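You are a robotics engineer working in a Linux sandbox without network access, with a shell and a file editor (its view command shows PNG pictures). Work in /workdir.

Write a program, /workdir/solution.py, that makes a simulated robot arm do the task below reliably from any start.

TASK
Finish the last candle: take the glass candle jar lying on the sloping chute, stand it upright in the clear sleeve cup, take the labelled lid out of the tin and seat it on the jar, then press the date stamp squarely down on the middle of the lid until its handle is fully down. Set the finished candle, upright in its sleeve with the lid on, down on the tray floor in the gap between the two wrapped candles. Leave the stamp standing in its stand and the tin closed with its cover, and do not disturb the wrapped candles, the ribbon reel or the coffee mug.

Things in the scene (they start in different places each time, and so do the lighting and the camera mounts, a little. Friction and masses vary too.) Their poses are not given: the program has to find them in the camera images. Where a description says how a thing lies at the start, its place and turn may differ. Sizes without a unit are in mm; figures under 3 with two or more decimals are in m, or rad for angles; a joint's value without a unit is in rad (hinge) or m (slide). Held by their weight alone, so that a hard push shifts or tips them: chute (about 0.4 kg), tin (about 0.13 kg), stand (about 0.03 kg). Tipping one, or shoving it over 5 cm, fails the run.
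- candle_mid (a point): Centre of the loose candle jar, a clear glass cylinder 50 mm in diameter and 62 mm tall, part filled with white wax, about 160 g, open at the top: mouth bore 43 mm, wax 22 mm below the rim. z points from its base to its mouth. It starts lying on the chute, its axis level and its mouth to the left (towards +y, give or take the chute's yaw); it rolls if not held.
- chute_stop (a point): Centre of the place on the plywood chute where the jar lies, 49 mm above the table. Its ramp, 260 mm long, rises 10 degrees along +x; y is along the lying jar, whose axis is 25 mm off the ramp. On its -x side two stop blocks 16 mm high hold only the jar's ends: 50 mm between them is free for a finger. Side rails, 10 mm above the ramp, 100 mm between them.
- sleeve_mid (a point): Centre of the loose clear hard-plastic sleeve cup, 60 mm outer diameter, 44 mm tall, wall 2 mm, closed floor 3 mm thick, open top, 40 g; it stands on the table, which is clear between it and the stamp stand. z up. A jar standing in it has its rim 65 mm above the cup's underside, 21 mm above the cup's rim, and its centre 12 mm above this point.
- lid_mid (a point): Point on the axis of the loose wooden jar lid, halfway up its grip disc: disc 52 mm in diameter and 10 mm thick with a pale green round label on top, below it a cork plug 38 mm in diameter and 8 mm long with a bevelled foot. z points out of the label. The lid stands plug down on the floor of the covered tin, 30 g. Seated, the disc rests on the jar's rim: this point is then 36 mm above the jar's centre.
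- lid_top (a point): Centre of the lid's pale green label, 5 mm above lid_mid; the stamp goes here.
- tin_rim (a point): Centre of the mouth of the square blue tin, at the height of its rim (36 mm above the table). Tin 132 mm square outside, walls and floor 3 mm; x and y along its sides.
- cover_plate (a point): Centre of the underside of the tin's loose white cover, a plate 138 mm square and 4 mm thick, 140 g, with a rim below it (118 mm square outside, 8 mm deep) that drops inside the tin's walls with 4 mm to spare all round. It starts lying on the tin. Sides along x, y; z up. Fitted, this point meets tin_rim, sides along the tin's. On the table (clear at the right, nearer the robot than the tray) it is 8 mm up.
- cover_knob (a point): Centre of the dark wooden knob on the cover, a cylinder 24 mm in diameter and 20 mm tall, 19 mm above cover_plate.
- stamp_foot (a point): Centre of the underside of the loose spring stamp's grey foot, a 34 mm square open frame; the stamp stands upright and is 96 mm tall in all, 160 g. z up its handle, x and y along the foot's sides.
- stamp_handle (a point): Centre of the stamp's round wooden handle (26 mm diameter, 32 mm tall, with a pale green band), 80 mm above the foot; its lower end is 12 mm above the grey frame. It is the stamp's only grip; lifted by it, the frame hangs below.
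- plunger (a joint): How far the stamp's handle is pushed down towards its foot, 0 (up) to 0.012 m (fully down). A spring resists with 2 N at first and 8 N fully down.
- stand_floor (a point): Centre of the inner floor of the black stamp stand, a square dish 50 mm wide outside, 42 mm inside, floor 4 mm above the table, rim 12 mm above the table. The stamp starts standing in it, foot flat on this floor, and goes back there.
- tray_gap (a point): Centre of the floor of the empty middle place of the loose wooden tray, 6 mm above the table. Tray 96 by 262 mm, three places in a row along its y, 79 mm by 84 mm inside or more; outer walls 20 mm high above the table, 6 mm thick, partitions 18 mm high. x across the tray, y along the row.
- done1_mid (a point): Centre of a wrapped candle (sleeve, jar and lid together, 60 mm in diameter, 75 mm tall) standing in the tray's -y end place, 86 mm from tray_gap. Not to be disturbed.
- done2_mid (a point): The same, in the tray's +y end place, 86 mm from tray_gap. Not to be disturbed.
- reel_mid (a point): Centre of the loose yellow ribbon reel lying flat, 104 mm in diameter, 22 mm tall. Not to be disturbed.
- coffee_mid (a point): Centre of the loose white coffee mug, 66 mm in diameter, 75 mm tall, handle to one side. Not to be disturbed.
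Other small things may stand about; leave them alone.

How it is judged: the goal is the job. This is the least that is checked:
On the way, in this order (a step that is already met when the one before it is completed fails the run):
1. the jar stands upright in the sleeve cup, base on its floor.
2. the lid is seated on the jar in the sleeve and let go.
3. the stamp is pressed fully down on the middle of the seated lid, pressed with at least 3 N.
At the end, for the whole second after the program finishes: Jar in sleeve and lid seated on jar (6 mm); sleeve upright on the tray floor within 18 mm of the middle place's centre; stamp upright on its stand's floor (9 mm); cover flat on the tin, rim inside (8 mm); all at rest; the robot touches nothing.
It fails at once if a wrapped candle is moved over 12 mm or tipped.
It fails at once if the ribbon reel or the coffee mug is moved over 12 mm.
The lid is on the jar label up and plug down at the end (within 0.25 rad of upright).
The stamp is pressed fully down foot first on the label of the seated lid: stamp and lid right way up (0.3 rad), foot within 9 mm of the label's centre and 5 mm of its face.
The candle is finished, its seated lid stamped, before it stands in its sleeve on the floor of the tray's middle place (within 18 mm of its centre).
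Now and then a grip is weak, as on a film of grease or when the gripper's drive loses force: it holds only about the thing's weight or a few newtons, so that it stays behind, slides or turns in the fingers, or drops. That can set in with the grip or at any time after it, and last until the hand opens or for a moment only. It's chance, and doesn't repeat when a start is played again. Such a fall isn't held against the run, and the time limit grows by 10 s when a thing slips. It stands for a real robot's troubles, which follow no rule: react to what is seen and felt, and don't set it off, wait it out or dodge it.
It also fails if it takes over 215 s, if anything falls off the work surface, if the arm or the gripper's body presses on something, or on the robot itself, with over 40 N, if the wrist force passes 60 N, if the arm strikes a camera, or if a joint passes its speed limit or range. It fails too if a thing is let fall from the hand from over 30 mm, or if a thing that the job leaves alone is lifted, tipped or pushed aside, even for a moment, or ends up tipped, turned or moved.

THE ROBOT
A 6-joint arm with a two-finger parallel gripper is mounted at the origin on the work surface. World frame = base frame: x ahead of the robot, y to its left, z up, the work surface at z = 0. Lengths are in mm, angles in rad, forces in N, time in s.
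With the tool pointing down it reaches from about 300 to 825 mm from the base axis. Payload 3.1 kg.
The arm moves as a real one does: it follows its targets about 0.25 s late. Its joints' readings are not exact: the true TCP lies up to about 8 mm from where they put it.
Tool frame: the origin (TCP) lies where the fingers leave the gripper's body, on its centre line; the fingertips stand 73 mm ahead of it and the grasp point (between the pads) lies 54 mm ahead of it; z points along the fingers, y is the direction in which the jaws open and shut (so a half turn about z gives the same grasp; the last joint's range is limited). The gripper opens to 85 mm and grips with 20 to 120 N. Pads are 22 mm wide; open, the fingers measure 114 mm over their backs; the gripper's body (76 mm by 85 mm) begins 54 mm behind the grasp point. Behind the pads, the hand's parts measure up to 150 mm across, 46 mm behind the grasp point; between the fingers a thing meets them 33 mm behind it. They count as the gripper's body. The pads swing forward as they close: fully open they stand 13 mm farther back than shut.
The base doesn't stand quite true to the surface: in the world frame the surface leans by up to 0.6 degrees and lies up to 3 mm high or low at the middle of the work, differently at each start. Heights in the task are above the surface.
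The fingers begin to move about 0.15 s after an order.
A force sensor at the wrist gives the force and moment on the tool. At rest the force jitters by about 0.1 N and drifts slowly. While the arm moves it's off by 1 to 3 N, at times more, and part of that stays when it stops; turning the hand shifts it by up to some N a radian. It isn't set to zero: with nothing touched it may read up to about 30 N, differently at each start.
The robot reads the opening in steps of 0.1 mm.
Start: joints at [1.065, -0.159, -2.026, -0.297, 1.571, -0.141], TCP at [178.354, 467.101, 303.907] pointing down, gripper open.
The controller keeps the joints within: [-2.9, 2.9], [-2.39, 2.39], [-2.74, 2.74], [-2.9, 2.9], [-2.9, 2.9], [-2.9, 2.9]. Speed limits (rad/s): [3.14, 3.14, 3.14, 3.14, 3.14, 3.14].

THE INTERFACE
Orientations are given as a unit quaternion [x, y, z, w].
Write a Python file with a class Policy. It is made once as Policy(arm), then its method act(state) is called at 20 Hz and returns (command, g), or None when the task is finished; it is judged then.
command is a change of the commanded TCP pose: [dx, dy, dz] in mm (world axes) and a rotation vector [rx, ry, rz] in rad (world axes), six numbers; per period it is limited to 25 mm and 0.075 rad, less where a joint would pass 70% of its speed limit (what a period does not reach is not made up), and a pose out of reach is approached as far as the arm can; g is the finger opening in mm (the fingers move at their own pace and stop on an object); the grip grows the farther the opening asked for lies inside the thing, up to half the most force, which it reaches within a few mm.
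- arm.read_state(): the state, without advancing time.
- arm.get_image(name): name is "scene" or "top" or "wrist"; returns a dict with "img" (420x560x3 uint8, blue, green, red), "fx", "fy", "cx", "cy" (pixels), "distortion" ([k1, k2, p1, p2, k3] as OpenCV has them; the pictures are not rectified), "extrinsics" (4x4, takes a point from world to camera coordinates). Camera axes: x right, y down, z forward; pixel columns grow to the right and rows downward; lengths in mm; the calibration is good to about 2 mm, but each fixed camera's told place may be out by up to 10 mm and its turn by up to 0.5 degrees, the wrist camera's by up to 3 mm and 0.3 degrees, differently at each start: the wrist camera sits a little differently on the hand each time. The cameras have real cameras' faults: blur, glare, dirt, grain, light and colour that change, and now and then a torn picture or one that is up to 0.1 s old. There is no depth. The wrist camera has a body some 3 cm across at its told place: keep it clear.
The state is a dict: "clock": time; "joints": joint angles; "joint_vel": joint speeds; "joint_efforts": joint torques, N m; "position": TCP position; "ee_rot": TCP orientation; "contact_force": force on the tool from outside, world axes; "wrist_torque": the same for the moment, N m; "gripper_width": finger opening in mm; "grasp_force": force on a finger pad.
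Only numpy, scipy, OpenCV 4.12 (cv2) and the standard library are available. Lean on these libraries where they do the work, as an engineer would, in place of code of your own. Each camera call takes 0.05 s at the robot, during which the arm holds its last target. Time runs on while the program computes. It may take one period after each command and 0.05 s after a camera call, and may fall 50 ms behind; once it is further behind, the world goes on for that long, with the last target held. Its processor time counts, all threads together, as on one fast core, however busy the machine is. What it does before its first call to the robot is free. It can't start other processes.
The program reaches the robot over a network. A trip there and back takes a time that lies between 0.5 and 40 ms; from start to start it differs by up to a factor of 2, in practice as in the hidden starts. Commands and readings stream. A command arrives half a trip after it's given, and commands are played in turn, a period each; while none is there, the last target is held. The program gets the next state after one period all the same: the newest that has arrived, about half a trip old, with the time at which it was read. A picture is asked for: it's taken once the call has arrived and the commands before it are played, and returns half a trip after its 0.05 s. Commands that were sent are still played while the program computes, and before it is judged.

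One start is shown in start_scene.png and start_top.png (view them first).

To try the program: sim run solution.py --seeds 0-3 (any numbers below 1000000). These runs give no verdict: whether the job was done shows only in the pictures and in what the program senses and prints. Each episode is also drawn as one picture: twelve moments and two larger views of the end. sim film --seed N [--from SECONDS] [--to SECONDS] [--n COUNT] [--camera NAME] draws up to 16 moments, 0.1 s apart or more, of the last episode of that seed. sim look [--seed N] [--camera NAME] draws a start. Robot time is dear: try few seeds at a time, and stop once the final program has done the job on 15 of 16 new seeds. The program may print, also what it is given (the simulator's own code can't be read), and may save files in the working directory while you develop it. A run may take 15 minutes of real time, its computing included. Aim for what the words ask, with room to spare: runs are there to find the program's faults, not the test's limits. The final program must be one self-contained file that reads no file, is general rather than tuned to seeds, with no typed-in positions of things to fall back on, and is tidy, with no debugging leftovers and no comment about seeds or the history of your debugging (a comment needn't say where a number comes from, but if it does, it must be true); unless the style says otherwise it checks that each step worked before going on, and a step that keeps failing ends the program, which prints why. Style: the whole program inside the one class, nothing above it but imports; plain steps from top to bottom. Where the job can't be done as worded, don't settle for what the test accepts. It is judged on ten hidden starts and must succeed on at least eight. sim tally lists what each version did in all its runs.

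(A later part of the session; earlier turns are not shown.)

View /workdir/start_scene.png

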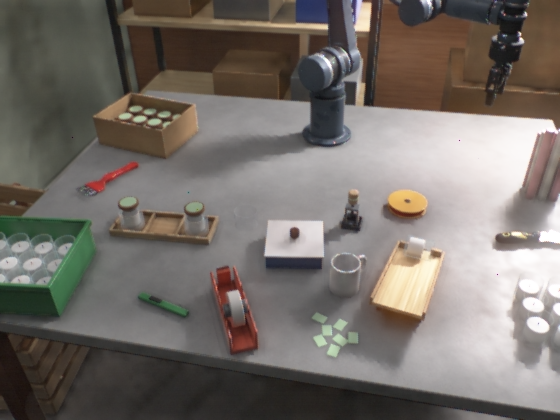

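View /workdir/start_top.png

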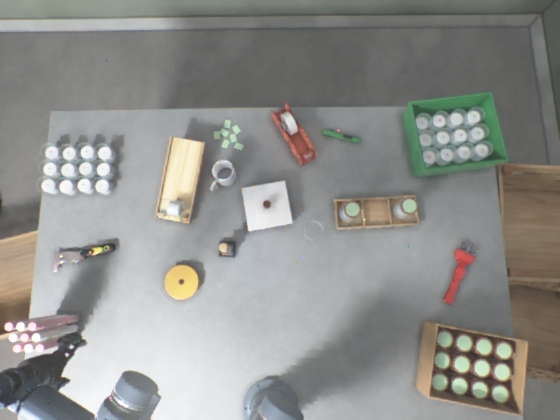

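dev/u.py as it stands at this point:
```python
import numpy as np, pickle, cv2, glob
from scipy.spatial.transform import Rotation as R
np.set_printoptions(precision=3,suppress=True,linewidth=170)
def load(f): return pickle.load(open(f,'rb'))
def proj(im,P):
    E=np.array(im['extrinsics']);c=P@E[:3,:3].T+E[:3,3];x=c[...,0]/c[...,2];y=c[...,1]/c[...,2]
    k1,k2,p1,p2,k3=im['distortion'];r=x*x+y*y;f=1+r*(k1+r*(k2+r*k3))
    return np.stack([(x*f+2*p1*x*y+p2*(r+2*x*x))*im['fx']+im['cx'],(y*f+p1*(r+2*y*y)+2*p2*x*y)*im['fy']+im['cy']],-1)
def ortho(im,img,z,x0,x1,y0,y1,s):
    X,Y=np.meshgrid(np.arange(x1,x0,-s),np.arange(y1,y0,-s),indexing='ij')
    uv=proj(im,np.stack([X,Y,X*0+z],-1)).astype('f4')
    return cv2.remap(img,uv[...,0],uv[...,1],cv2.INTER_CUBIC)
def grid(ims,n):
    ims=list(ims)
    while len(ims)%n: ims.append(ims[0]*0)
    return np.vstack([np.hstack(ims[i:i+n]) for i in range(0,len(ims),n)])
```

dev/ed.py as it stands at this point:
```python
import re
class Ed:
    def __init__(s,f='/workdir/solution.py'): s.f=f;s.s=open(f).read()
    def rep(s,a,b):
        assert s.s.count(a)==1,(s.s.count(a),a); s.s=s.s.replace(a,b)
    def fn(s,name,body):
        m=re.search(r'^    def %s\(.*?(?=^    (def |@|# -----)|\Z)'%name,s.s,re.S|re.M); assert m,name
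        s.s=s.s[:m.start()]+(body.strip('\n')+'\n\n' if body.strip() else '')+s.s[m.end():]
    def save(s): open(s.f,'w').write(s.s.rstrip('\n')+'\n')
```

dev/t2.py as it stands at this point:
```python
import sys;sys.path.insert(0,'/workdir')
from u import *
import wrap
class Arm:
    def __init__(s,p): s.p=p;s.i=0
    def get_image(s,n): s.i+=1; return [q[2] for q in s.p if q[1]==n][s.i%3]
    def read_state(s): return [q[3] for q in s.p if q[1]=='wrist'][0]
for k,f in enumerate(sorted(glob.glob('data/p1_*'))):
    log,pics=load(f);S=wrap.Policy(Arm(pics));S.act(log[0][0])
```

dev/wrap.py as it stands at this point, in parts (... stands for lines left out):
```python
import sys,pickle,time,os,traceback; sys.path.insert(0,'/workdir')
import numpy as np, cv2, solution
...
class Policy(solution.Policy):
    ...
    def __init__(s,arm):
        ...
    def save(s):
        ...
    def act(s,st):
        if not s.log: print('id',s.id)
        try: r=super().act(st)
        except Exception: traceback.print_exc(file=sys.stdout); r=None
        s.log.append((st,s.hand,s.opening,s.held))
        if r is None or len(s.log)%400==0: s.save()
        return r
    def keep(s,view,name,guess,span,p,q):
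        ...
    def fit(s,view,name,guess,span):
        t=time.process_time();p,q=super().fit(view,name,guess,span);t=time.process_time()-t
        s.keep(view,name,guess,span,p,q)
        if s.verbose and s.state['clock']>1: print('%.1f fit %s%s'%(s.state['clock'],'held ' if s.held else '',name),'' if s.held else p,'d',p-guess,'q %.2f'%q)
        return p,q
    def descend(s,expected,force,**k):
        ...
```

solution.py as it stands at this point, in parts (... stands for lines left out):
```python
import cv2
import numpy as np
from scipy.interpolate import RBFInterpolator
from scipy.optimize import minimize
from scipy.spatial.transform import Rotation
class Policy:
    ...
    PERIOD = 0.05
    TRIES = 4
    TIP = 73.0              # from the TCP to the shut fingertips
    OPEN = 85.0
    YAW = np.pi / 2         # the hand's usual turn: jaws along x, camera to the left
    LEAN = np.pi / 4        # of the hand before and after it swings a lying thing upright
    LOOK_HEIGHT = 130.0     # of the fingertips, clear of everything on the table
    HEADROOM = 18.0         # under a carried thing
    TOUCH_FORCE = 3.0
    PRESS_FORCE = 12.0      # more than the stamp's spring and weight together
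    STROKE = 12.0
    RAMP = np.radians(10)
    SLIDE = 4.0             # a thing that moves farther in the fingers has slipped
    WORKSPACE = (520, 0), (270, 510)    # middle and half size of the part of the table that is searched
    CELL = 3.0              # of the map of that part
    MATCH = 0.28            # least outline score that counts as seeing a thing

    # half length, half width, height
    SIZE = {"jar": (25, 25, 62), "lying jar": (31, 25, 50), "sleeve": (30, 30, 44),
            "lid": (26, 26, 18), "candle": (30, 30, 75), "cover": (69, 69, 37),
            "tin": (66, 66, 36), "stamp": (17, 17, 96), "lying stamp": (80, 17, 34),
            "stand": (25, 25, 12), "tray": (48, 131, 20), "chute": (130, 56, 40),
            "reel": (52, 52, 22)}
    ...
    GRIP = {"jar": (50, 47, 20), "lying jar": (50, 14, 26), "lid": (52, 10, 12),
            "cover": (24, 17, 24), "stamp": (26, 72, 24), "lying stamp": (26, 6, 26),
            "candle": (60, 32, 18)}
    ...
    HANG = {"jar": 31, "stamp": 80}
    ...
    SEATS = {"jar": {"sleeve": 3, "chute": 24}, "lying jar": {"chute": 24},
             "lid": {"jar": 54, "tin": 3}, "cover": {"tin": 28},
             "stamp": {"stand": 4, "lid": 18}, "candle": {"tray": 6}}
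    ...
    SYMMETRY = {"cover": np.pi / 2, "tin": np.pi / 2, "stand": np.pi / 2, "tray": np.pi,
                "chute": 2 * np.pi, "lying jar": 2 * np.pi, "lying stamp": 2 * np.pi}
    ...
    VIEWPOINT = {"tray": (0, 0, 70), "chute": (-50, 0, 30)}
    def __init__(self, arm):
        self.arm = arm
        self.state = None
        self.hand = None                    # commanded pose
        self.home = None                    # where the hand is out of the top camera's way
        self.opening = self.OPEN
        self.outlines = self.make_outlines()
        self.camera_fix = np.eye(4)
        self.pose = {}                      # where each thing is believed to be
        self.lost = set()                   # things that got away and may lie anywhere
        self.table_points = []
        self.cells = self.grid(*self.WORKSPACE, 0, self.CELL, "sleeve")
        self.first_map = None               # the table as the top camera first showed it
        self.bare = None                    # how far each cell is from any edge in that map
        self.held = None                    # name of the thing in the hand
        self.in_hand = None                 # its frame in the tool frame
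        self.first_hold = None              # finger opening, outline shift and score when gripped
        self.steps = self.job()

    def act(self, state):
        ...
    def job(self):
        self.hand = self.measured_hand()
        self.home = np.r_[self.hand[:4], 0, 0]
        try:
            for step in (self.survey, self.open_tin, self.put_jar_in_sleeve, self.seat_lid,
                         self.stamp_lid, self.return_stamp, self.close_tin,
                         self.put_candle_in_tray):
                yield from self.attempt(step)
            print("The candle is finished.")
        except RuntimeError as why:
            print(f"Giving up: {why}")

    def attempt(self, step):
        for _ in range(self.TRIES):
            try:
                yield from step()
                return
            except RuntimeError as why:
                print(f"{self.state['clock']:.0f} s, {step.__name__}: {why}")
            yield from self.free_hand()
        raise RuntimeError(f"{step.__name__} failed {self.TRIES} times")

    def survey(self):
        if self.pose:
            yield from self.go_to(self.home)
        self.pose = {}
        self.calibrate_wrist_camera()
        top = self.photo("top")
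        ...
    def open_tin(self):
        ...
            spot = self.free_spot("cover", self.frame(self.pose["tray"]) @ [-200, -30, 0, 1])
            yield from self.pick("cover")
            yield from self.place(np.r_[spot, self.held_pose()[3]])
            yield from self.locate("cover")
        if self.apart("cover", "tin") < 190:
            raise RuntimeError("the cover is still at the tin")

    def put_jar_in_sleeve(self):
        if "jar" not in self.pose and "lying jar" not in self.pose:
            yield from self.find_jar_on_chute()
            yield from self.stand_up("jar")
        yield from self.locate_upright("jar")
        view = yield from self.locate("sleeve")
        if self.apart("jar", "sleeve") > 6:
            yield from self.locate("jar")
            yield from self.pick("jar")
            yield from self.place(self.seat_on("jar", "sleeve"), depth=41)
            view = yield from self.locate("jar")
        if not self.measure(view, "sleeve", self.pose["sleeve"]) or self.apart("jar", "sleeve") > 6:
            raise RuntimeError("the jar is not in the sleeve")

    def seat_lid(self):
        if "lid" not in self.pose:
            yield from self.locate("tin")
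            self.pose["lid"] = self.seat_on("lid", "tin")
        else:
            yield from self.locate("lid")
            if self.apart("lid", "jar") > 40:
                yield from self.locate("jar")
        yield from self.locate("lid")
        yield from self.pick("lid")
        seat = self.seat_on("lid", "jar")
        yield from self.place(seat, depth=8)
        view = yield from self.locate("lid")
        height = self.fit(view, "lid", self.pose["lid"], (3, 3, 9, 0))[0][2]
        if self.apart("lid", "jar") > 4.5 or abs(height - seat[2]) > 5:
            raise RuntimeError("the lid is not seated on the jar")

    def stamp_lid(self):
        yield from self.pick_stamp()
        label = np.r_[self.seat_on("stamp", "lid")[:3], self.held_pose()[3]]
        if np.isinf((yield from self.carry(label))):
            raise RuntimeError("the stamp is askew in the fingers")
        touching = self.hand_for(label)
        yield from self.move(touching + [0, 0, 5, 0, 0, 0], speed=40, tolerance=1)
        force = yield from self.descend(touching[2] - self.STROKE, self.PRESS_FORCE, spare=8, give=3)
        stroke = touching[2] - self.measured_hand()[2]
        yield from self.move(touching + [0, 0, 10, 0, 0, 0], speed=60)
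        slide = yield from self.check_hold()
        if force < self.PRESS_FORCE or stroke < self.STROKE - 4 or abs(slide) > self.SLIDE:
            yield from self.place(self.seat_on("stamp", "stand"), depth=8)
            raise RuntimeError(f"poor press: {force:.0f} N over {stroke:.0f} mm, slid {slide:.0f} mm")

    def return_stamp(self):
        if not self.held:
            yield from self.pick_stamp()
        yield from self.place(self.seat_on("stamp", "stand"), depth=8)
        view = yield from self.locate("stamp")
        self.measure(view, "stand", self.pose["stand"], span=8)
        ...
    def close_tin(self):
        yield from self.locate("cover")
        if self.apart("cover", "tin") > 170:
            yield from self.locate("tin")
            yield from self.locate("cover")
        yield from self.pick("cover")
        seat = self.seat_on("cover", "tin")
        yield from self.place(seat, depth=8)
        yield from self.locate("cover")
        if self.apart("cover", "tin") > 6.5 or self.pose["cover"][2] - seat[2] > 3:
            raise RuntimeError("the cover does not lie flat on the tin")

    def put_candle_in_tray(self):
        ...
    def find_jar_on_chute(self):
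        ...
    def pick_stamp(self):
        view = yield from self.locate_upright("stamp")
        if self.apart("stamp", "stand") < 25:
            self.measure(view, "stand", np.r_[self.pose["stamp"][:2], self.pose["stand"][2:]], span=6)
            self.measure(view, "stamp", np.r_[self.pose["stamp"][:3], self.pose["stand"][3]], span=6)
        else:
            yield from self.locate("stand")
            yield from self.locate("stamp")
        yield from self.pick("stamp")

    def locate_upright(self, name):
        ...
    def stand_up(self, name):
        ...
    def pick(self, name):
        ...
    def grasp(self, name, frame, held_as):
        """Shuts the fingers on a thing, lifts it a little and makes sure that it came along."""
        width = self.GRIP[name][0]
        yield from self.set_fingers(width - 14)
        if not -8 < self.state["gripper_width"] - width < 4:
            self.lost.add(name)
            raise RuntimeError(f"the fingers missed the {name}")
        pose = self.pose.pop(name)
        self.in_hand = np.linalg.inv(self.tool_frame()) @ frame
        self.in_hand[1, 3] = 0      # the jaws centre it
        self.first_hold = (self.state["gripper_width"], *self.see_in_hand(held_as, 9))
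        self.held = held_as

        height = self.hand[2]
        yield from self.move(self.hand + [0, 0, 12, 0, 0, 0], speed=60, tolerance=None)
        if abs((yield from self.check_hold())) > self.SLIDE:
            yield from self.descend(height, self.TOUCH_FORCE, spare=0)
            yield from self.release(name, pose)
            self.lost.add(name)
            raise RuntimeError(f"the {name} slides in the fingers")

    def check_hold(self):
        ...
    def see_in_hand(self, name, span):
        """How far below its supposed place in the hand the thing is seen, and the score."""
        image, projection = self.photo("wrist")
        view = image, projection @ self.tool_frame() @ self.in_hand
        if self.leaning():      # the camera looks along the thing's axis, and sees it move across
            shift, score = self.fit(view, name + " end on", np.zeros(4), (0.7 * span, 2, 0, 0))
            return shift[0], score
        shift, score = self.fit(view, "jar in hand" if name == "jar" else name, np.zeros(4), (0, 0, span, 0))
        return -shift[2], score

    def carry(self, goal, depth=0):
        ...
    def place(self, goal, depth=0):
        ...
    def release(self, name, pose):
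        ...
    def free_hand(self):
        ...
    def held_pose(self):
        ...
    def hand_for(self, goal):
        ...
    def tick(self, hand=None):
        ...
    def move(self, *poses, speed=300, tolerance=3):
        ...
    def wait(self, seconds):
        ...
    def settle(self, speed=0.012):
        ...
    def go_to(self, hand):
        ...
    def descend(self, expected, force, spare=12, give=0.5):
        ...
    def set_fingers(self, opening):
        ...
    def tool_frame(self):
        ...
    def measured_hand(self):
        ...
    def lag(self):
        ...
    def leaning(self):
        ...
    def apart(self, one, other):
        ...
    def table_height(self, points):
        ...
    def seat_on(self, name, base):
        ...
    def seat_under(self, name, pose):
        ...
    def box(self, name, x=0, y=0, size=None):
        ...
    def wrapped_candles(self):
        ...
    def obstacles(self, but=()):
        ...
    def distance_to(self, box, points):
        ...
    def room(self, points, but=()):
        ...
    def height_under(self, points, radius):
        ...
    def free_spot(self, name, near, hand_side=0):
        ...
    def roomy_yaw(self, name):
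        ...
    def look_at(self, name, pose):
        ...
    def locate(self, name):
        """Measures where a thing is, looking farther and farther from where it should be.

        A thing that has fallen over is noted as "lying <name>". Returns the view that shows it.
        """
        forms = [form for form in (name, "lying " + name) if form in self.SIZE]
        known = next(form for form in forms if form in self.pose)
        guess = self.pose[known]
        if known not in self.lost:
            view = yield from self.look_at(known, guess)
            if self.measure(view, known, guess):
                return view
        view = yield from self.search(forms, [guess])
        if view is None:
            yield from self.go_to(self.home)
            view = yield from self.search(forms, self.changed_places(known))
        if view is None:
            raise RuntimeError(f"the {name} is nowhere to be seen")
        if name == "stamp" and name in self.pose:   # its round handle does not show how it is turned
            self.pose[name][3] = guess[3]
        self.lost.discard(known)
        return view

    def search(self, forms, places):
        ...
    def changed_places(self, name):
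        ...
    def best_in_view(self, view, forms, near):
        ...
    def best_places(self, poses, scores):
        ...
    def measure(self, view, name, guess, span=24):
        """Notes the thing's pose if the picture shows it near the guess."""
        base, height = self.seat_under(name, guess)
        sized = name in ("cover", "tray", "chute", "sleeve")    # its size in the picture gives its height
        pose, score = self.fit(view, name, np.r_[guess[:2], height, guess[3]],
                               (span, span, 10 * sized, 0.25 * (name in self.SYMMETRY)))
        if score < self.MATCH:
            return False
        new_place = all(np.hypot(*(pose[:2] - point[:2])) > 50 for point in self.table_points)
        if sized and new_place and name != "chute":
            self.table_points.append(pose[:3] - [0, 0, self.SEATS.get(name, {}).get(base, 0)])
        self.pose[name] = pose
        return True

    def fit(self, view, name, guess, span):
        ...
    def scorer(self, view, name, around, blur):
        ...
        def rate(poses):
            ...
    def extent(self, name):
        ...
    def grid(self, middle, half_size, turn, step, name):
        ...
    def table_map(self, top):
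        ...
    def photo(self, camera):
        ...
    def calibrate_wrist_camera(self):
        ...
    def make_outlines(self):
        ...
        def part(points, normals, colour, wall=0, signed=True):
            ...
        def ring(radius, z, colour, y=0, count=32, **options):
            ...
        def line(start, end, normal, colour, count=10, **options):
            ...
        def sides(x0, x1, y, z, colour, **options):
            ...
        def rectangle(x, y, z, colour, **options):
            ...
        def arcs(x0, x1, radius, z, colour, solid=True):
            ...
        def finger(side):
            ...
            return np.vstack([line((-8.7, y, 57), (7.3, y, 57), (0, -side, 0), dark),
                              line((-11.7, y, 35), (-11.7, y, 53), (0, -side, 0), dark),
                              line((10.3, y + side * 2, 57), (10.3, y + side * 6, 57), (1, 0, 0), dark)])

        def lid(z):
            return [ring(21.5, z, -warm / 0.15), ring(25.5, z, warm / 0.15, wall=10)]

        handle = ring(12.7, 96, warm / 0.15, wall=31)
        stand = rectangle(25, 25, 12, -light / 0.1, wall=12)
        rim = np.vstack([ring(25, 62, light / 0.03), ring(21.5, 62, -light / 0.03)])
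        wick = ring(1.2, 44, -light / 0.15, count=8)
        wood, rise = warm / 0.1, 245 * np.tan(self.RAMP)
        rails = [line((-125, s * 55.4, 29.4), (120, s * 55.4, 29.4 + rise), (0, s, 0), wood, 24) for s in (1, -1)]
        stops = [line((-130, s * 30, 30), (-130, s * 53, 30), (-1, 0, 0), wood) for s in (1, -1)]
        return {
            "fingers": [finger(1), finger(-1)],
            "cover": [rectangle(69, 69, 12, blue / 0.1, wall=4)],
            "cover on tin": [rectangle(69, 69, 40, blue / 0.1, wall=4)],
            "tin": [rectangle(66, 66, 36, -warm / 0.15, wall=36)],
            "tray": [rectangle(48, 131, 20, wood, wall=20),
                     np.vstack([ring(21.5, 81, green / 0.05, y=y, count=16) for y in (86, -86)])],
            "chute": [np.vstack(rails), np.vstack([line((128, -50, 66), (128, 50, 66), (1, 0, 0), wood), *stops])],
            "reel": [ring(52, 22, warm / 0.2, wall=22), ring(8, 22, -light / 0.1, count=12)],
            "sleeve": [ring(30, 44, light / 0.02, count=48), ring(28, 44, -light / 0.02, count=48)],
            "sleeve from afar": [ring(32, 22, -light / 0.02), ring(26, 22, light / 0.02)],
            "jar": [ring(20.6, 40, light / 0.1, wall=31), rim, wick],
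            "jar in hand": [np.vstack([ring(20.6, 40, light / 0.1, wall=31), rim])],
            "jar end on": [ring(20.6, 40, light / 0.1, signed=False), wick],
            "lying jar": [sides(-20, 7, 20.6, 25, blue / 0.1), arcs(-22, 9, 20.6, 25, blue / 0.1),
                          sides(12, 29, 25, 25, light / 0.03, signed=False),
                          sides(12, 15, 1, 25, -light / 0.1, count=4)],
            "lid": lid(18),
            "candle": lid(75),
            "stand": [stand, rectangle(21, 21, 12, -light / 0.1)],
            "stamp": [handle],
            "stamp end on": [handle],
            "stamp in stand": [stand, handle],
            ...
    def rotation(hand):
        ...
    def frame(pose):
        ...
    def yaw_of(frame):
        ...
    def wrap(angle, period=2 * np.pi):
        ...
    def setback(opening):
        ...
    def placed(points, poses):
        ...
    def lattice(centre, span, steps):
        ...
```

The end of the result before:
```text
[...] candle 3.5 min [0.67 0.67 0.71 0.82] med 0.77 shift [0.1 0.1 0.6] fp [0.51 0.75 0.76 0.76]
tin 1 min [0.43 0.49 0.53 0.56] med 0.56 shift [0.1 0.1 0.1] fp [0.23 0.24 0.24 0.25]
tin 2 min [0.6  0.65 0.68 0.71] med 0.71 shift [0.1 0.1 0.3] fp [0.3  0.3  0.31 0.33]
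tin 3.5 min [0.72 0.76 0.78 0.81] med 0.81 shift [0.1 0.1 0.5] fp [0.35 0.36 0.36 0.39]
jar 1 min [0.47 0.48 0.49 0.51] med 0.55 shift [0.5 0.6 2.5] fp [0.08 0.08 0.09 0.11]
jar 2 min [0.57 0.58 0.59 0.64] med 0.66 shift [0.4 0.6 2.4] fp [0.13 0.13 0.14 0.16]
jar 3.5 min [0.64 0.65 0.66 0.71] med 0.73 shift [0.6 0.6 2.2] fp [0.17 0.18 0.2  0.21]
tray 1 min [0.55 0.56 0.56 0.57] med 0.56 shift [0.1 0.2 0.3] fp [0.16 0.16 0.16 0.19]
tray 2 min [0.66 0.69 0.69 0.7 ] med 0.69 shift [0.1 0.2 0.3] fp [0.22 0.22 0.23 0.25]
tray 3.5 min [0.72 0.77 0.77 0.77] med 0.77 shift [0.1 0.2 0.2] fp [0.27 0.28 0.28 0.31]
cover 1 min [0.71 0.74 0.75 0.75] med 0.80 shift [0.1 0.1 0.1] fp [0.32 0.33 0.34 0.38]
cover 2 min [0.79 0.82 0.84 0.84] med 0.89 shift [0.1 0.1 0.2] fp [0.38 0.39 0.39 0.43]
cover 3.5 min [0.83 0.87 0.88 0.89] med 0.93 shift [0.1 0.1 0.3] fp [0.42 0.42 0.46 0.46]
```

```bash
cd /workdir/dev; cat > lg.py <<'E'
import sys
from u import *
log,_=load(glob.glob('data/r_%s*'%sys.argv[1])[0]);a,b=float(sys.argv[2]),float(sys.argv[3])
for l in [l for l in log if a<=l[0]['clock']<=b][::int(sys.argv[4])]:
    st=l[0];print('%.2f'%st['clock'],l[1].round(1),st['contact_force'].round(1),st['wrist_torque'].round(2),'w %.1f f %.1f'%(st['gripper_width'],st['grasp_force']),l[2],l[3])
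E
python3 lg.py 218028 24 28 4; python3 lg.py 219961_278 9 16 5
```

```text
24.02 [478.7 301.6  45.9   1.3  -0.2  -0.8] [ 2.1  4.6 -8.7] [ 0.77 -0.2   0.01] w 72.0 f 0.0 72 None
24.22 [478.7 301.6  45.9   1.3  -0.2  -0.8] [ 2.6  4.5 -8.1] [ 0.75 -0.2  -0.01] w 72.0 f 0.0 38 None
24.42 [478.7 301.6  45.9   1.3  -0.2  -0.8] [ 1.8  5.4 -8.5] [ 0.77 -0.3   0.12] w 52.9 f 1.0 38 None
24.78 [478.7 301.6  50.6   1.3  -0.2  -0.8] [ 3.1  4.4 -8. ] [ 0.73 -0.33  0.15] w 49.7 f 7.5 38 jar
24.98 [478.7 301.6  57.9   1.3  -0.2  -0.8] [ 3.1  3.8 -8.8] [ 0.77 -0.32  0.16] w 49.7 f 6.5 38 jar
25.18 [478.7 301.6  57.9   1.3  -0.2  -0.8] [ 3.2  3.3 -8.7] [ 0.71 -0.34  0.15] w 49.7 f 4.8 38 jar
25.55 [478.7 301.6  67.7   1.3  -0.2  -0.8] [ 0.8  4.4 -1.7] [-0.09  0.16 -0.23] w 46.5 f 55.3 38 jar
25.75 [477.2 299.   86.3   1.3  -0.2  -0.7] [ 1.8  4.5 -9.3] [ 0.97 -0.21  0.  ] w 45.8 f 61.1 38 jar
25.95 [469.8 285.7  86.3   1.3  -0.1  -0.5] [ 3.6  5.7 -8.2] [ 0.92 -0.24  0.03] w 45.8 f 61.2 38 jar
26.15 [460.9 269.6  86.3   1.4  -0.1  -0.3] [  3.5   4.  -10. ] [ 0.83 -0.16  0.  ] w 45.8 f 61.2 38 jar
26.35 [451.2 252.2  86.3   1.4  -0.1  -0. ] [ 2.7  3.6 -9.3] [ 0.63 -0.1  -0.01] w 45.8 f 61.2 38 jar
26.55 [441.6 235.   86.3   1.5  -0.1   0.2] [ 2.7  5.4 -9.5] [ 0.33 -0.06 -0.03] w 45.8 f 61.2 38 jar
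26.75 [433.  219.4  86.3   1.5  -0.    0.5] [ 1.3  3.5 -9.3] [ 0.03 -0.04 -0.05] w 45.8 f 61.3 38 jar
26.95 [426.1 207.   77.6   1.5  -0.    0.6] [ 1.7  4.5 -8.3] [-0.28 -0.05 -0.05] w 45.8 f 61.3 38 jar
27.15 [421.8 199.2  68.6   1.6  -0.    0.8] [ 2.5  3.6 -7.9] [-0.49 -0.07 -0.09] w 45.8 f 61.4 38 jar
27.35 [420.7 197.3  66.4   1.6   0.    0.8] [ 1.9  4.9 -9.2] [-0.7  -0.07 -0.07] w 45.8 f 61.4 38 jar
27.55 [420.7 197.3  66.4   1.6   0.    0.8] [ 2.6  4.8 -8.6] [-0.72 -0.1  -0.09] w 45.8 f 61.5 38 jar
27.75 [420.7 197.3  66.4   1.6   0.    0.8] [ 1.8  4.4 -7.9] [-0.75 -0.1  -0.09] w 45.8 f 61.5 38 jar
9.01 [565.4 -12.   41.6   1.6   0.    0. ] [-0.1 -1.7 -7.2] [ 0.01  0.1  -0.03] w 27.2 f 0.0 10 None
9.42 [565.4 -12.   44.    1.6   0.    0. ] [-0.1 -1.8 -5.4] [ 0.02  0.18 -0.03] w 21.9 f 59.8 10 cover
9.67 [565.4 -12.   53.6   1.6   0.    0. ] [ 0.9 -1.8 -5.8] [-0.04 -0.08 -0.01] w 21.9 f 59.7 10 cover
9.92 [565.4 -12.   53.6   1.6   0.    0. ] [-0.3 -2.2 -8.6] [ 0.    0.1  -0.03] w 21.9 f 59.5 10 cover
10.33 [565.4 -12.   63.8   1.6   0.    0. ] [ 0.1 -1.9 -9. ] [ 0.02  0.11 -0.03] w 21.9 f 59.5 10 cover
10.58 [565.4 -12.   92.    1.6   0.    0. ] [ 0.4 -1.8 -9.1] [ 0.02  0.1  -0.02] w 21.9 f 59.5 10 cover
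10.83 [565.4 -12.  134.3   1.6   0.    0. ] [-0.4 -2.8 -8.5] [ 0.01  0.1  -0.02] w 23.0 f 24.0 10 cover
11.08 [548.1 -61.  135.1   1.6   0.    0. ] [-0.2 -2.  -7.1] [ 0.03  0.08 -0.01] w 23.2 f 17.0 10 cover
11.33 [ 528.4 -117.1  135.1    1.6    0.     0. ] [-1.9 -2.1 -9.8] [ 0.01  0.11 -0.03] w 21.8 f 60.9 10 cover
11.58 [ 508.3 -174.   129.9    1.6    0.     0. ] [ 0.7 -2.1 -9.8] [ 0.02  0.1  -0.02] w 21.8 f 60.9 10 cover
11.83 [ 489.7 -227.   116.1    1.6    0.     0. ] [ 0.6 -3.  -7.2] [ 0.02  0.06 -0.03] w 21.8 f 61.0 10 cover
12.08 [ 473.6 -272.6   94.6    1.6    0.     0. ] [ 0.3 -0.3 -8.3] [-0.02  0.12 -0.02] w 21.8 f 61.0 10 cover
12.33 [ 462.1 -305.3   59.9    1.6    0.     0. ] [ 0.8 -1.8 -7.5] [-0.02  0.12 -0.01] w 21.8 f 61.0 10 cover
12.58 [ 453.1 -330.9   34.8    1.6    0.     0. ] [ 0.2 -2.6 -9.3] [-0.    0.11 -0.02] w 21.8 f 61.0 10 cover
12.83 [ 446.2 -350.4   32.1    1.6    0.     0. ] [ 0.3 -0.2 -8.6] [ 0.02  0.13 -0.02] w 21.8 f 61.0 10 cover
13.08 [ 445.  -354.    32.1    1.6    0.     0. ] [-0.  -1.6 -8.9] [-0.01  0.11 -0.02] w 21.8 f 61.0 10 cover
13.49 [ 445.  -354.    32.1    1.6    0.     0. ] [ 0.  -1.7 -8.6] [ 0.01  0.1  -0.03] w 21.8 f 61.0 10 cover
13.74 [ 445.  -354.    32.1    1.6    0.     0. ] [-0.1 -1.7 -8.7] [ 0.01  0.1  -0.02] w 21.8 f 61.0 10 cover
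13.99 [ 445.  -354.    31.1    1.6    0.     0. ] [-0.1 -1.7 -8.6] [ 0.03  0.09 -0.03] w 21.8 f 61.0 10 cover
14.24 [ 445.  -354.    26.1    1.6    0.     0. ] [-0.2 -1.7 -8.6] [ 0.01  0.1  -0.03] w 21.8 f 61.0 10 cover
14.49 [ 445.  -354.    21.1    1.6    0.     0. ] [ 0.2 -1.8 -8.5] [ 0.02  0.1  -0.02] w 21.8 f 61.0 10 cover
14.74 [ 445.  -354.    17.1    1.6    0.     0. ] [-0.1 -1.7 -8.1] [ 0.01  0.1  -0.03] w 21.8 f 61.0 10 cover
14.99 [ 445.  -354.    14.6    1.6    0.     0. ] [-0.4 -1.9 -8.5] [ 0.01  0.11 -0.02] w 21.8 f 61.0 10 cover
15.24 [ 445.  -354.    12.1    1.6    0.     0. ] [-0.5 -1.5 -8. ] [-0.    0.09 -0.02] w 21.8 f 61.1 10 cover
15.49 [ 445.  -354.    13.4    1.6    0.     0. ] [-0.6 -0.7 -3.4] [-0.05  0.14 -0.05] w 21.8 f 61.6 10 cover
15.74 [ 445.  -354.    13.4    1.6    0.     0. ] [-0.5 -2.3 -4.3] [-0.38  0.11 -0.05] w 21.8 f 61.5 10 cover
15.99 [ 445.  -354.    13.4    1.6    0.     0. ] [-0.1 -2.6 -7.4] [ 0.    0.08 -0.01] w 27.7 f 0.0 48 None
```

```bash
cd /workdir/dev; python3 - <<'E'
from ed import Ed
e=Ed()
e.rep('TRIES = 4','TRIES = 5')
e.rep('''    STROKE = 12.0
''','''    GRIP_FORCE = 35.0       # a sound grip squeezes harder than this
    STROKE = 12.0
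''')
e.rep('MATCH = 0.28 ','MATCH = 0.3  ')
e.fn('put_jar_in_sleeve','''
    def put_jar_in_sleeve(self):
        if "jar" not in self.pose and "lying jar" not in self.pose:
            yield from self.find_jar_on_chute()
            yield from self.stand_up("jar")
        yield from self.locate("sleeve")
        view = yield from self.locate_upright("jar")
        if self.apart("jar", "sleeve") > 6:
            yield from self.pick("jar")
            yield from self.place(self.seat_on("jar", "sleeve"), depth=41)
            view = yield from self.locate("jar")
        if not self.measure(view, "sleeve", self.pose["sleeve"]) or self.apart("jar", "sleeve") > 6:
            raise RuntimeError("the jar is not in the sleeve")
''')
e.fn('seat_lid','''
    def seat_lid(self):
        if "lid" not in self.pose:
            yield from self.locate("tin")
            self.pose["lid"] = self.seat_on("lid", "tin")
        yield from self.locate("lid")
        if self.failures and self.apart("lid", "jar") > 40:
            yield from self.locate("jar")
            yield from self.locate("lid")
        yield from self.pick("lid")
        seat = self.seat_on("lid", "jar")
        yield from self.place(seat, depth=8)
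        view = yield from self.locate("lid")
        height = self.fit(view, "lid", self.pose["lid"], (3, 3, 9, 0))[0][2]
        if self.apart("lid", "jar") > 4.5 or abs(height - seat[2]) > 5:
            raise RuntimeError("the lid is not seated on the jar")
''')
e.fn('attempt','''
    def attempt(self, step):
        for self.failures in range(self.TRIES):
            try:
                yield from step()
                return
            except RuntimeError as why:
                print(f"{self.state['clock']:.0f} s, {step.__name__}: {why}")
            yield from self.free_hand()
        raise RuntimeError(f"{step.__name__} failed {self.TRIES} times")
''')
e.rep('''        self.steps = self.job()
''','''        self.failures = 0                   # of the current step
        self.steps = self.job()
''')
e.rep('''        if force < self.PRESS_FORCE or stroke < self.STROKE - 4 or abs(slide) > self.SLIDE:
            yield from self.place(self.seat_on("stamp", "stand"), depth=8)
''','''        if force < self.PRESS_FORCE or stroke < self.STROKE - 5 or abs(slide) > self.SLIDE:
            if not np.isinf(slide):     # leave it on the lid for a fresh grip
                yield from self.descend(self.hand_for(label)[2], self.TOUCH_FORCE)
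                yield from self.release("stamp", label)
''')
e.rep('''        if self.apart("cover", "tin") > 170:
''','''        if self.failures and self.apart("cover", "tin") > 170:
''')
e.rep('''            self.measure(view, "stand", np.r_[self.pose["stamp"][:2], self.pose["stand"][2:]], span=6)
''','''            stand = self.pose["stand"]
            stand[:3] = *self.pose["stamp"][:2], *self.table_height(stand[None])
            self.measure(view, "stand", stand, span=6)
''')
e.rep('''        self.first_hold = (self.state["gripper_width"], *self.see_in_hand(held_as, 9))
''','''        if self.state["grasp_force"] < self.GRIP_FORCE:
            self.pose[name] = pose
            raise RuntimeError(f"the grip on the {name} is weak")
        self.first_hold = (self.state["gripper_width"], *self.see_in_hand(held_as, 9))
''')
e.rep('''        if abs((yield from self.check_hold())) > self.SLIDE:
''','''        slide = yield from self.check_hold()
        if abs(slide) > self.SLIDE or self.state["grasp_force"] < self.GRIP_FORCE:
''')
e.rep('''        if self.state["grasp_force"] < self.GRIP_FORCE:
            self.pose[name] = pose
            raise RuntimeError(f"the grip on the {name} is weak")
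        self.first''','''        self.first''')
e.rep('''        pose = self.pose.pop(name)
''','''        if self.state["grasp_force"] < self.GRIP_FORCE:
            raise RuntimeError(f"the grip on the {name} is weak")
        pose = self.pose.pop(name)
''')
e.rep('''f"the {name} slides in the fingers"''','''f"the {name} is not held firmly: slid {slide:.0f} mm"''')
e.rep('''        shift, score = self.fit(view, "jar in hand" if name == "jar" else name, np.zeros(4), (0, 0, span, 0))
        return -shift[2], score
''','''        outline = "jar in hand" if name == "jar" else name
        shift = self.fit(view, outline, np.zeros(4), (0, 0, span, 0))[0]
        return -shift[2], self.fit(view, outline, shift, (2, 2, 0, 0))[1]
''')
e.rep('''        if known not in self.lost:
            view = yield from self.look_at(known, guess)
''','''        for aside in () if known in self.lost else (0, np.array([50, -30, 0, 0])):  # glare moves with the camera
            view = yield from self.look_at(known, guess + aside)
''')
e.rep('''("cover", "tray", "chute", "sleeve")''','''("cover", "tray", "sleeve")''')
e.rep(''' and new_place and name != "chute":''',''' and new_place:''')
e.rep('[ring(21.5, z, -warm / 0.15), ring(25.5, z, warm / 0.15, wall=10)]','[ring(21.5, z, -warm / 0.08), ring(25.5, z, warm / 0.08, wall=10)]')
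e.rep('ring(12.7, 96, warm / 0.15','ring(12.7, 96, warm / 0.09')
e.rep('-light / 0.1, wall=12','-light / 0.04, wall=12')
e.rep('rectangle(21, 21, 12, -light / 0.1)','rectangle(21, 21, 12, -light / 0.04)')
e.rep('-warm / 0.15, wall=36','-warm / 0.1, wall=36')
e.rep('ring(1.2, 44, -light / 0.15','ring(1.2, 44, -light / 0.1')
e.rep('"jar": [ring(20.6, 40, light / 0.1','"jar": [ring(20.6, 40, light / 0.06')
e.rep('''"stamp in stand": [stand, handle]''','''"stamp in stand": [rectangle(25, 25, 12, -light / 0.15, wall=12), handle]''')
e.rep('''        stand = rectangle(25, 25, 12, -light / 0.04, wall=12)
''','')
e.rep('[stand, rectangle(21','[rectangle(25, 25, 12, -light / 0.04, wall=12), rectangle(21')
e.save()
e=Ed('wrap.py')
e.rep("        if r is None or len(s.log)%400==0: s.save()\n","        if r is None or len(s.log)%1000==0: s.save()\n        if r is None: print('wall %.0f'%(time.time()-s.t0))\n")
e.rep("s.nsave=0","s.t0=time.time()")
e.rep("        if s.verbose and s.state['clock']>1: print","        if s.verbose and s.state['clock']>1 and tuple(span)!=(2,2,0,0): print")
e.save()
E
python3 t2.py | grep -E "stamp|Error"
cat > drop.py <<'E'
import sys; sys.path.insert(0,'/workdir/dev')
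import wrap, numpy as np
class Base(wrap.Policy):
    """opens the fingers once when `when` says so"""
    fired=None
    def act(s,st):
        r=super().act(st)
        if r is None: return r
        if s.fired is None and s.held and s.when(): s.fired=st['clock'];print('DROP %.1f'%s.fired,s.held,s.held_pose())
        if s.fired is not None and st['clock']<s.fired+.45 and s.held: return r[0],s.first_hold[0]+12
        return r
    def job(s):
        s.hand=s.measured_hand();s.home=np.r_[s.hand[:4],0,0]
        try:
            for n in s.plan: yield from s.attempt(getattr(s,n))
            print('done')
        except RuntimeError as w: print('giving up',w)
E
cat > d_jar.py <<'E'
import sys; sys.path.insert(0,'/workdir/dev')
import drop, numpy as np
class Policy(drop.Base):
    plan=['survey','put_jar_in_sleeve']
    def when(s): return s.hand[5]>.7 and s.distance_to(s.box('chute'),s.held_pose()[:2])>45
E
cat > d_stamp.py <<'E'
import sys; sys.path.insert(0,'/workdir/dev')
import drop, numpy as np
class Policy(drop.Base):
    plan=['survey','test','return_stamp']
    def test(s):
        if s.fired: return
        yield from s.pick_stamp()
        yield from s.carry(np.r_[s.pose['sleeve'][:2],75,s.held_pose()[3]])
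    def when(s): return s.held_pose()[2]>60
E
cd ..; (sim run dev/d_jar.py --seeds 4-5 > dev/o1.txt; sim run dev/d_stamp.py --seeds 6-7 >dev/o2.txt); cat dev/o1.txt dev/o2.txt
```

```text
3.3 fit stamp in stand [462.29 -68.28   0.    -0.13] d [ 2.29  1.72  0.   -0.13] q 0.56
3.3 fit stamp in stand [443.68 -52.96   0.     0.14] d [-1.32  2.04  0.   -0.08] q 0.67
3.3 fit stamp in stand [ 517.21 -132.18    0.      0.37] d [ 2.21 -2.18  0.   -0.07] q 0.61
3.3 fit stamp in stand [404.88 119.53   0.     0.22] d [-0.12 -0.47  0.   -0.  ] q 0.65
3.3 fit stamp in stand [514.61 111.69   0.     0.4 ] d [-0.39  1.69  0.   -0.04] q 0.60
3.3 fit stamp in stand [ 488.79 -165.77    0.      0.26] d [-1.21 -0.77  0.    0.04] q 0.57
3.3 fit stamp in stand [491.38  77.85   0.     0.28] d [ 1.38 -2.15  0.    0.05] q 0.62
3.3 fit stamp in stand [ 451.32 -144.22    0.      0.31] d [1.32 0.78 0.   0.08] q 0.65
seed 4: ran (68.58 s, 3.05 s of it while the program computed)
  peaks (forces smoothed over 0.04 s; joint_speed as a share of its limit): {'wrist_N': 10.49, 'joint_speed': 0.54}
  printed:
    id 221128_14
    6.2 fit sleeve [ 517.51 -131.81    0.96    0.  ] d [0.51 0.19 0.96 0.  ] q 0.51
    6.2 fit sleeve [ 618.79 -184.69    0.19    0.  ] d [-2.21 -0.69  0.19  0.  ] q 0.19
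    6.2 fit sleeve [ 517.5  -131.82    0.88    0.  ] d [-0.01 -0.02  0.88  0.  ] q 0.51
    8.6 fit chute [638.31 320.39   0.88  -0.06] d [ 2.82 14.4   0.    0.03] q 0.44
    8.6 fit lying jar [541.28 324.53  24.88   1.51] d [-0.21 -1.7   0.    0.  ] q 0.64
    11.8 fit jar end on [ 0.43 -0.04  0.    0.  ] d [ 0.43 -0.04  0.    0.  ] q 0.60
    12.5 fit held jar end on  d [1.33 0.49 0.   0.  ] q 0.58
    DROP 16.0 jar [513.44 216.8   95.72   1.58]
    17 s, put_jar_in_sleeve: the jar slipped out of the fingers
    19.4 fit sleeve [ 517.81 -132.21    0.27    0.  ] d [ 0.31 -0.39 -0.61  0.  ] q 0.50
    20.9 fit jar [569.81 -16.66   6.7    0.  ] d [1.6  3.56 5.82 0.  ] q 0.17
    20.9 fit jar [330.03 -23.     3.38   0.  ] d [1.82 3.21 2.5  0.  ] q 0.19
    20.9 fit lying jar [476.59 115.05   1.43   0.06] d [-1.62  0.27  0.55  0.06] q 0.31
    20.9 fit lying jar [538.1    4.38  -4.96  -1.41] d [-0.11  0.59 -5.84 -0.01] q 0.29
    22.5 fit lying jar [480.11 118.54   0.88  -0.04] d [ 3.52  3.49  0.   -0.1 ] q 0.32
    27 s, put_jar_in_sleeve: the fingers missed the lying jar
    30.7 fit sleeve [ 517.78 -132.07    0.07    0.  ] d [-0.03  0.13 -0.81  0.  ] q 0.50
    32.3 fit jar [582.84  44.08   1.95   0.  ] d [0.72 3.55 1.07 0.  ] q 0.20
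    32.3 fit jar [342.14  36.31   1.46   0.  ] d [0.03 1.78 0.58 0.  ] q 0.20
    32.3 fit lying jar [586.91  31.52  -1.38  -1.12] d [ 1.8  -3.02 -2.26 -0.12] q 0.31
    32.3 fit lying jar [466.43 207.42   8.4    2.09] d [ 1.32 -1.12  7.52  0.09] q 0.54
    34.1 fit lying jar [466.35 206.83   0.88   2.13] d [-0.08 -0.59  0.    0.05] q 0.62
    37.3 fit lying jar [ 0.    0.   -4.22  0.  ] d [ 0.    0.   -4.22  0.  ] q 0.24
    38.1 fit held lying jar  d [ 0.    0.   -6.38  0.  ] q 0.25
    39.6 fit held lying jar  d [0.   0.   1.73 0.  ] q 0.46
    41.8 descend lying jar short 6.3 force 11.8 peak 13.0 48.339
    43.7 fit lying jar [410.33 152.04   0.88   1.56] d [-1.67 -0.96  0.   -0.01] q 0.63
    47.2 fit jar end on [-1.35 -0.05  0.    0.  ] d [-1.35 -0.05  0.    0.  ] q 0.59
    47.9 fit held jar end on  d [-0.64  0.49  0.    0.  ] q 0.59
    52.4 fit held jar end on  d [-1.61 -0.12  0.    0.  ] q 0.74
    53.8 descend jar short 4.0 force 9.4 peak 10.1 48.462
    57.0 fit jar [ 412.32 -134.92    0.88    0.  ] d [ 0.32 -2.92  0.    0.  ] q 0.60
    59.2 fit jar in hand [0.   0.   1.88 0.  ] d [0.   0.   1.88 0.  ] q 0.54
    60.0 fit held jar in hand  d [0.   0.   1.36 0.  ] q 0.50
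    61.4 fit held jar in hand  d [0.   0.   2.86 0.  ] q 0.46
    65.5 descend jar short 0.2 force 9.1 peak 9.4 48.093
    67.2 fit jar [ 518.49 -133.74    3.07    0.  ] d [ 0.71 -1.67  0.    0.  ] q 0.59
    67.2 fit sleeve [ 517.85 -131.27    2.37    0.  ] d [0.08 0.81 1.49 0.  ] q 0.51
    done
    wall 410
seed 5: ran (80.85 s, 3.28 s of it while the program computed)
  peaks (forces smoothed over 0.04 s; joint_speed as a share of its limit): {'wrist_N': 15.46, 'joint_speed': 0.51}
  printed:
    id 221128_17
    5.9 fit sleeve [ 496.49 -115.75   -4.1     0.  ] d [-0.51 -0.75 -4.1   0.  ] q 0.70
    5.9 fit sleeve [ 386.92 -217.64   -0.19    0.  ] d [-0.08  1.36 -0.19  0.  ] q 0.13
    5.9 fit sleeve [ 496.48 -115.79   -4.26    0.  ] d [-0.02 -0.04 -4.26  0.  ] q 0.70
    8.4 fit chute [659.14 340.5   -4.26  -0.15] d [-4.29 11.61  0.    0.01] q 0.49
    8.4 fit lying jar [564.59 352.29  19.74   1.42] d [ 1.29 -3.17  0.    0.  ] q 0.61
    12.0 fit jar end on [-5.04 -0.    0.    0.  ] d [-5.04 -0.    0.    0.  ] q 0.67
    12.7 fit held jar end on  d [-4.02  0.46  0.    0.  ] q 0.66
    DROP 16.1 jar [532.76 251.29  73.28   1.57]
    17 s, put_jar_in_sleeve: the jar slipped out of the fingers
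    19.6 fit sleeve [ 496.57 -115.71   -3.79    0.  ] d [0.09 0.08 0.47 0.  ] q 0.70
    21.1 fit jar [580.92  20.31  -3.28   0.  ] d [-2.47 -1.22  0.98  0.  ] q 0.16
    21.1 fit jar [336.02  18.72  -4.07   0.  ] d [-1.36  0.19  0.19  0.  ] q 0.16
    21.1 fit lying jar [582.71  23.24  -9.08   2.36] d [ 2.33 -1.29 -4.82  0.16] q 0.41
    21.1 fit lying jar [559.08 102.98  -2.92   0.65] d [ 2.7   0.45  1.33 -0.15] q 0.27
    23.0 fit lying jar [592.45  32.57  -4.26   2.14] d [ 9.73  9.33  0.   -0.22] q 0.15
    28.3 fit jar [673.     5.83  -3.13   0.  ] d [-0.   -3.17  1.13  0.  ] q 0.15
    28.3 fit jar [549.51 121.02   5.29   0.  ] d [2.51 1.02 9.55 0.  ] q 0.15
    28.3 fit lying jar [551.31  90.3    5.36  -0.24] d [ 1.31  3.3   9.62 -0.04] q 0.66
    28.3 fit lying jar [674.09   9.16  -9.48   2.36] d [ 1.09 -2.84 -5.22 -0.04] q 0.37
    28.3 fit lying jar [550.13  87.55  -4.26  -0.23] d [-1.18 -2.75  0.    0.01] q 0.62
    33.5 fit lying jar [ 0.    0.   -6.19  0.  ] d [ 0.    0.   -6.19  0.  ] q 0.15
    34.2 fit held lying jar  d [ 0.    0.   -2.11  0.  ] q 0.26
    35.3 descend lying jar short 2.4 force 12.6 peak 12.2 48.216
    36 s, put_jar_in_sleeve: the lying jar is not held firmly: slid -4 mm
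    39.8 fit sleeve [ 496.57 -115.67   -3.64    0.  ] d [0.   0.04 0.62 0.  ] q 0.70
    41.4 fit jar [659.7    5.28  -1.05   0.  ] d [1.57 1.73 3.2  0.  ] q 0.17
    41.4 fit jar [406.32   1.01  -7.34   0.  ] d [-2.81 -2.54 -3.08  0.  ] q 0.14
    41.4 fit lying jar [552.88  91.32  10.59  -0.22] d [-0.24  3.77 14.85 -0.02] q 0.66
    41.4 fit lying jar [653.37  12.66  -1.21   2.36] d [-1.76  3.11  3.05 -0.04] q 0.43
    41.4 fit lying jar [553.    87.4   -4.26  -0.24] d [ 0.11 -3.92  0.   -0.02] q 0.59
    46.5 fit lying jar [ 0.    0.   -5.81  0.  ] d [ 0.    0.   -5.81  0.  ] q 0.18
    47.3 fit held lying jar  d [ 0.    0.   -6.75  0.  ] q 0.19
    50.5 fit held lying jar  d [0.   0.   0.19 0.  ] q 0.24
    52.9 descend lying jar short 6.8 force 9.3 peak 9.5 48.339
    54.9 fit lying jar [494.14 181.8   -4.26   1.57] d [-1.86 -1.2   0.    0.  ] q 0.57
    58.4 fit jar end on [-3.43  0.    0.    0.  ] d [-3.43  0.    0.    0.  ] q 0.68
    59.1 fit held jar end on  d [-2.93  0.07  0.    0.  ] q 0.68
    64.2 fit held jar end on  d [-3.27  0.11  0.    0.  ] q 0.72
    65.8 descend jar short 1.5 force 17.0 peak 17.6 48.585
    69.0 fit jar [ 392.   -122.02   -4.26    0.  ] d [ 1.   -5.02  0.    0.  ] q 0.69
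    71.3 fit jar in hand [0.   0.   1.55 0.  ] d [0.   0.   1.55 0.  ] q 0.45
    72.1 fit held jar in hand  d [0.   0.   0.84 0.  ] q 0.43
    73.6 fit held jar in hand  d [0.   0.   1.31 0.  ] q 0.41
    77.7 descend jar short -0.5 force 9.0 peak 9.4 47.970000000000006
    79.5 fit jar [ 497.71 -116.51   -0.64    0.  ] d [ 1.15 -0.84  0.    0.  ] q 0.65
    79.5 fit sleeve [ 496.83 -115.4    -3.3     0.  ] d [0.26 0.28 0.95 0.  ] q 0.62
    done
    wall 480
seed 4 drawn, picture: /workdir/pics/film_24_4.png
seed 5 drawn, picture: /workdir/pics/film_24_5.png
2 run
seed 6: ran (79.6 s, 2.43 s of it while the program computed)
  peaks (forces smoothed over 0.04 s; joint_speed as a share of its limit): {'wrist_N': 36.02, 'joint_speed': 0.5}
  printed:
    id 221628_412
    5.5 fit sleeve [450.89 154.44   2.98   0.  ] d [-0.11  0.44  2.98  0.  ] q 0.54
    5.5 fit sleeve [551.17  46.94   3.38   0.  ] d [2.17 2.94 3.38 0.  ] q 0.18
    5.5 fit sleeve [450.91 154.51   3.24   0.  ] d [0.03 0.07 3.24 0.  ] q 0.54
    7.4 fit stamp [ 488.58 -153.3     4.      0.28] d [-0.   12.14  0.    0.  ] q 0.52
    7.4 fit stand [ 488.95 -151.91    3.24    0.3 ] d [0.38 1.39 0.   0.01] q 0.50
    7.4 fit stamp [ 488.95 -152.02    7.24    0.3 ] d [0.37 1.28 0.   0.  ] q 0.49
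    9.6 fit stamp [ 0.    0.   -2.06  0.  ] d [ 0.    0.   -2.06  0.  ] q 0.37
    10.4 fit held stamp  d [ 0.    0.   -2.62  0.  ] q 0.37
    DROP 12.2 stamp [452.65 116.32  62.23   0.31]
    12.9 fit held stamp  d [  0.   0. -24.   0.] q 0.01
    13 s, return_stamp: the stamp slipped out of the fingers
    14.6 fit stamp [537.16 237.79 -36.12   0.  ] d [ 14.31   2.59 -39.36   0.  ] q 0.40
    14.6 fit stamp [409.56 236.7    9.26   0.  ] d [3.71 1.51 6.01 0.  ] q 0.22
    14.6 fit lying stamp [547.25 235.13   2.38   0.81] d [ 0.41 -0.06 -0.87  0.01] q 0.47
    14.6 fit lying stamp [553.93  85.28   3.86   1.03] d [-1.91  0.09  0.62  0.03] q 0.18
    16.5 fit lying stamp [549.44 235.74   3.24   0.78] d [ 2.19  0.61  0.   -0.02] q 0.47
    20.2 fit lying stamp [ 0.    0.   -2.81  0.  ] d [ 0.    0.   -2.81  0.  ] q 0.23
    20.9 fit held lying stamp  d [ 0.    0.   -2.72  0.  ] q 0.25
    23.5 fit held lying stamp  d [ 0.   0.  -2.3  0. ] q 0.21
    25.9 descend lying stamp short 1.2 force 8.1 peak 8.5 23.739000000000004
    27.8 fit lying stamp [382.49 428.03   3.24   1.61] d [-2.51 -0.97  0.    0.04] q 0.51
    31.3 fit stamp end on [ 1.45 -0.51  0.    0.  ] d [ 1.45 -0.51  0.    0.  ] q 0.46
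    32.1 fit held stamp end on  d [ 1.95 -0.33  0.    0.  ] q 0.47
    38.1 fit held stamp end on  d [ 1.54 -0.43  0.    0.  ] q 0.48
    39.7 descend stamp short 1.1 force 3.6 peak 3.7 23.616000000000003
    42.6 fit stamp [456.18 -57.43   3.24   0.  ] d [-0.82 -0.43  0.    0.  ] q 0.53
    43.9 fit stand [ 486.52 -152.26    3.24    0.33] d [-2.43 -0.35  0.    0.03] q 0.54
    45.1 fit stamp [456.1  -57.46   3.24   0.  ] d [-0.09 -0.02  0.    0.  ] q 0.54
    47.3 fit stamp [ 0.    0.   -1.45  0.  ] d [ 0.    0.   -1.45  0.  ] q 0.37
    48.1 fit held stamp  d [ 0.    0.   -1.88  0.  ] q 0.39
    49.4 fit held stamp  d [ 0.    0.   -1.31  0.  ] q 0.43
    51.9 descend stamp short -1.2 force 3.7 peak 3.7 23.985000000000003
    54.1 fit stamp [ 487.47 -152.41    7.24    0.33] d [ 0.95 -0.14  0.    0.  ] q 0.55
    54.1 fit stand [ 493.97 -147.71    3.24    0.13] d [ 7.45  4.55  0.   -0.2 ] q 0.40
    54 s, return_stamp: the stamp is not in its stand
    54.9 fit stamp [ 487.56 -152.58    7.24    0.33] d [ 0.09 -0.17  0.    0.  ] q 0.55
    54.9 fit stand [ 494.18 -147.87    3.24    0.1 ] d [ 6.63  4.71  0.   -0.02] q 0.42
    54.9 fit stamp [ 487.62 -152.49    7.24    0.1 ] d [0.06 0.08 0.   0.  ] q 0.55
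    57.1 fit stamp [ 0.    0.   -1.97  0.  ] d [ 0.    0.   -1.97  0.  ] q 0.36
    57.9 fit held stamp  d [ 0.    0.   -2.77  0.  ] q 0.37
    58.7 fit held stamp  d [ 0.    0.   -1.88  0.  ] q 0.35
    60.5 descend stamp short 6.2 force 4.1 peak 4.1 23.985000000000003
    61 s, return_stamp: the stamp stops 6 mm short of its place
    62.5 fit held stamp  d [ 0.    0.   -2.02  0.  ] q 0.35
    64.3 descend stamp short -0.4 force 3.4 peak 3.7 23.985000000000003
    66.6 fit stamp [ 393.95 -156.1    -3.17    0.  ] d [-0.05 -3.1  -6.41  0.  ] q 0.58
    66.6 fit stamp [ 534.53 -144.14    0.11    0.  ] d [ 2.53 -3.14 -3.13  0.  ] q 0.22
    66.6 fit stamp [ 394.28 -153.51    3.24    0.  ] d [0.33 2.6  0.   0.  ] q 0.55
    67.9 fit stand [ 487.15 -151.58    3.24    0.32] d [-7.03 -3.72  0.    0.21] q 0.64
    69.2 fit stamp [ 394.11 -153.37    3.24    0.1 ] d [-0.17  0.14  0.    0.  ] q 0.54
    71.4 fit stamp [ 0.    0.   -1.22  0.  ] d [ 0.    0.   -1.22  0.  ] q 0.34
    72.2 fit held stamp  d [ 0.    0.   -1.73  0.  ] q 0.37
    73.5 fit held stamp  d [ 0.   0.  -0.7  0. ] q 0.39
    76.1 descend stamp short -2.3 force 3.8 peak 4.0 23.985000000000003
    78.2 fit stamp [ 488.19 -151.56    7.24    0.32] d [1.04 0.02 0.   0.  ] q 0.55
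    78.2 fit stand [ 493.75 -147.42    3.24    0.08] d [ 6.6   4.16  0.   -0.23] q 0.38
    done
    wall 416
seed 7: ran (28.67 s, 1.8 s of it while the program computed)
  peaks (forces smoothed over 0.04 s; joint_speed as a share of its limit): {'wrist_N': 4.06, 'joint_speed': 0.41}
  printed:
    id 221628_413
    5.8 fit sleeve [470.52  79.6   -2.77   0.  ] d [ 0.52 -0.4  -2.77  0.  ] q 0.48
    5.8 fit sleeve [570.15 -26.25   0.29   0.  ] d [ 2.15 -0.25  0.29  0.  ] q 0.18
    5.8 fit sleeve [470.51  79.6   -2.72   0.  ] d [-0.01  0.   -2.72  0.  ] q 0.48
    7.5 fit stamp [ 450.34 -133.37    4.      0.3 ] d [-1.17 10.79  0.    0.  ] q 0.59
    7.5 fit stand [ 450.29 -133.47   -2.72    0.32] d [-0.05 -0.09  0.    0.02] q 0.52
    7.5 fit stamp [ 450.06 -134.31    1.28    0.32] d [-0.27 -0.94  0.    0.  ] q 0.61
    9.7 fit stamp [ 0.    0.   -0.28  0.  ] d [ 0.    0.   -0.28  0.  ] q 0.51
    10.5 fit held stamp  d [ 0.   0.  -0.8  0. ] q 0.51
    DROP 11.9 stamp [466.5   41.04  61.58   0.32]
    12.6 fit held stamp  d [  0.     0.   -45.61   0.  ] q 0.10
    13 s, return_stamp: the stamp slipped out of the fingers
    14.2 fit stamp [469.12  76.7   -2.88   0.  ] d [-1.31  0.27 -0.16  0.  ] q 0.63
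    14.2 fit stamp [383.01 194.39   0.73   0.  ] d [2.58 0.95 3.45 0.  ] q 0.24
    14.2 fit stamp [469.14  76.81  -2.72   0.  ] d [0.02 0.1  0.   0.  ] q 0.63
    15.8 fit stand [ 448.62 -133.54   -2.72    0.35] d [-1.67 -0.07  0.    0.03] q 0.82
    17.4 fit stamp [469.15  76.67  -2.72   0.32] d [ 0.01 -0.13  0.    0.  ] q 0.63
    19.6 fit stamp [0.   0.   1.83 0.  ] d [0.   0.   1.83 0.  ] q 0.57
    20.4 fit held stamp  d [0.   0.   1.41 0.  ] q 0.56
    22.6 fit held stamp  d [0.   0.   1.92 0.  ] q 0.58
    25.6 descend stamp short -5.8 force 4.0 peak 4.1 24.354
    27.4 fit stamp [ 449.31 -131.92    1.28    0.35] d [0.69 1.62 0.   0.  ] q 0.61
    27.4 fit stand [ 448.69 -132.76   -2.72    0.36] d [0.08 0.78 0.   0.01] q 0.49
    done
    wall 175
seed 6 drawn, picture: /workdir/pics/film_26_6.png
seed 7 drawn, picture: /workdir/pics/film_26_7.png
2 run
```

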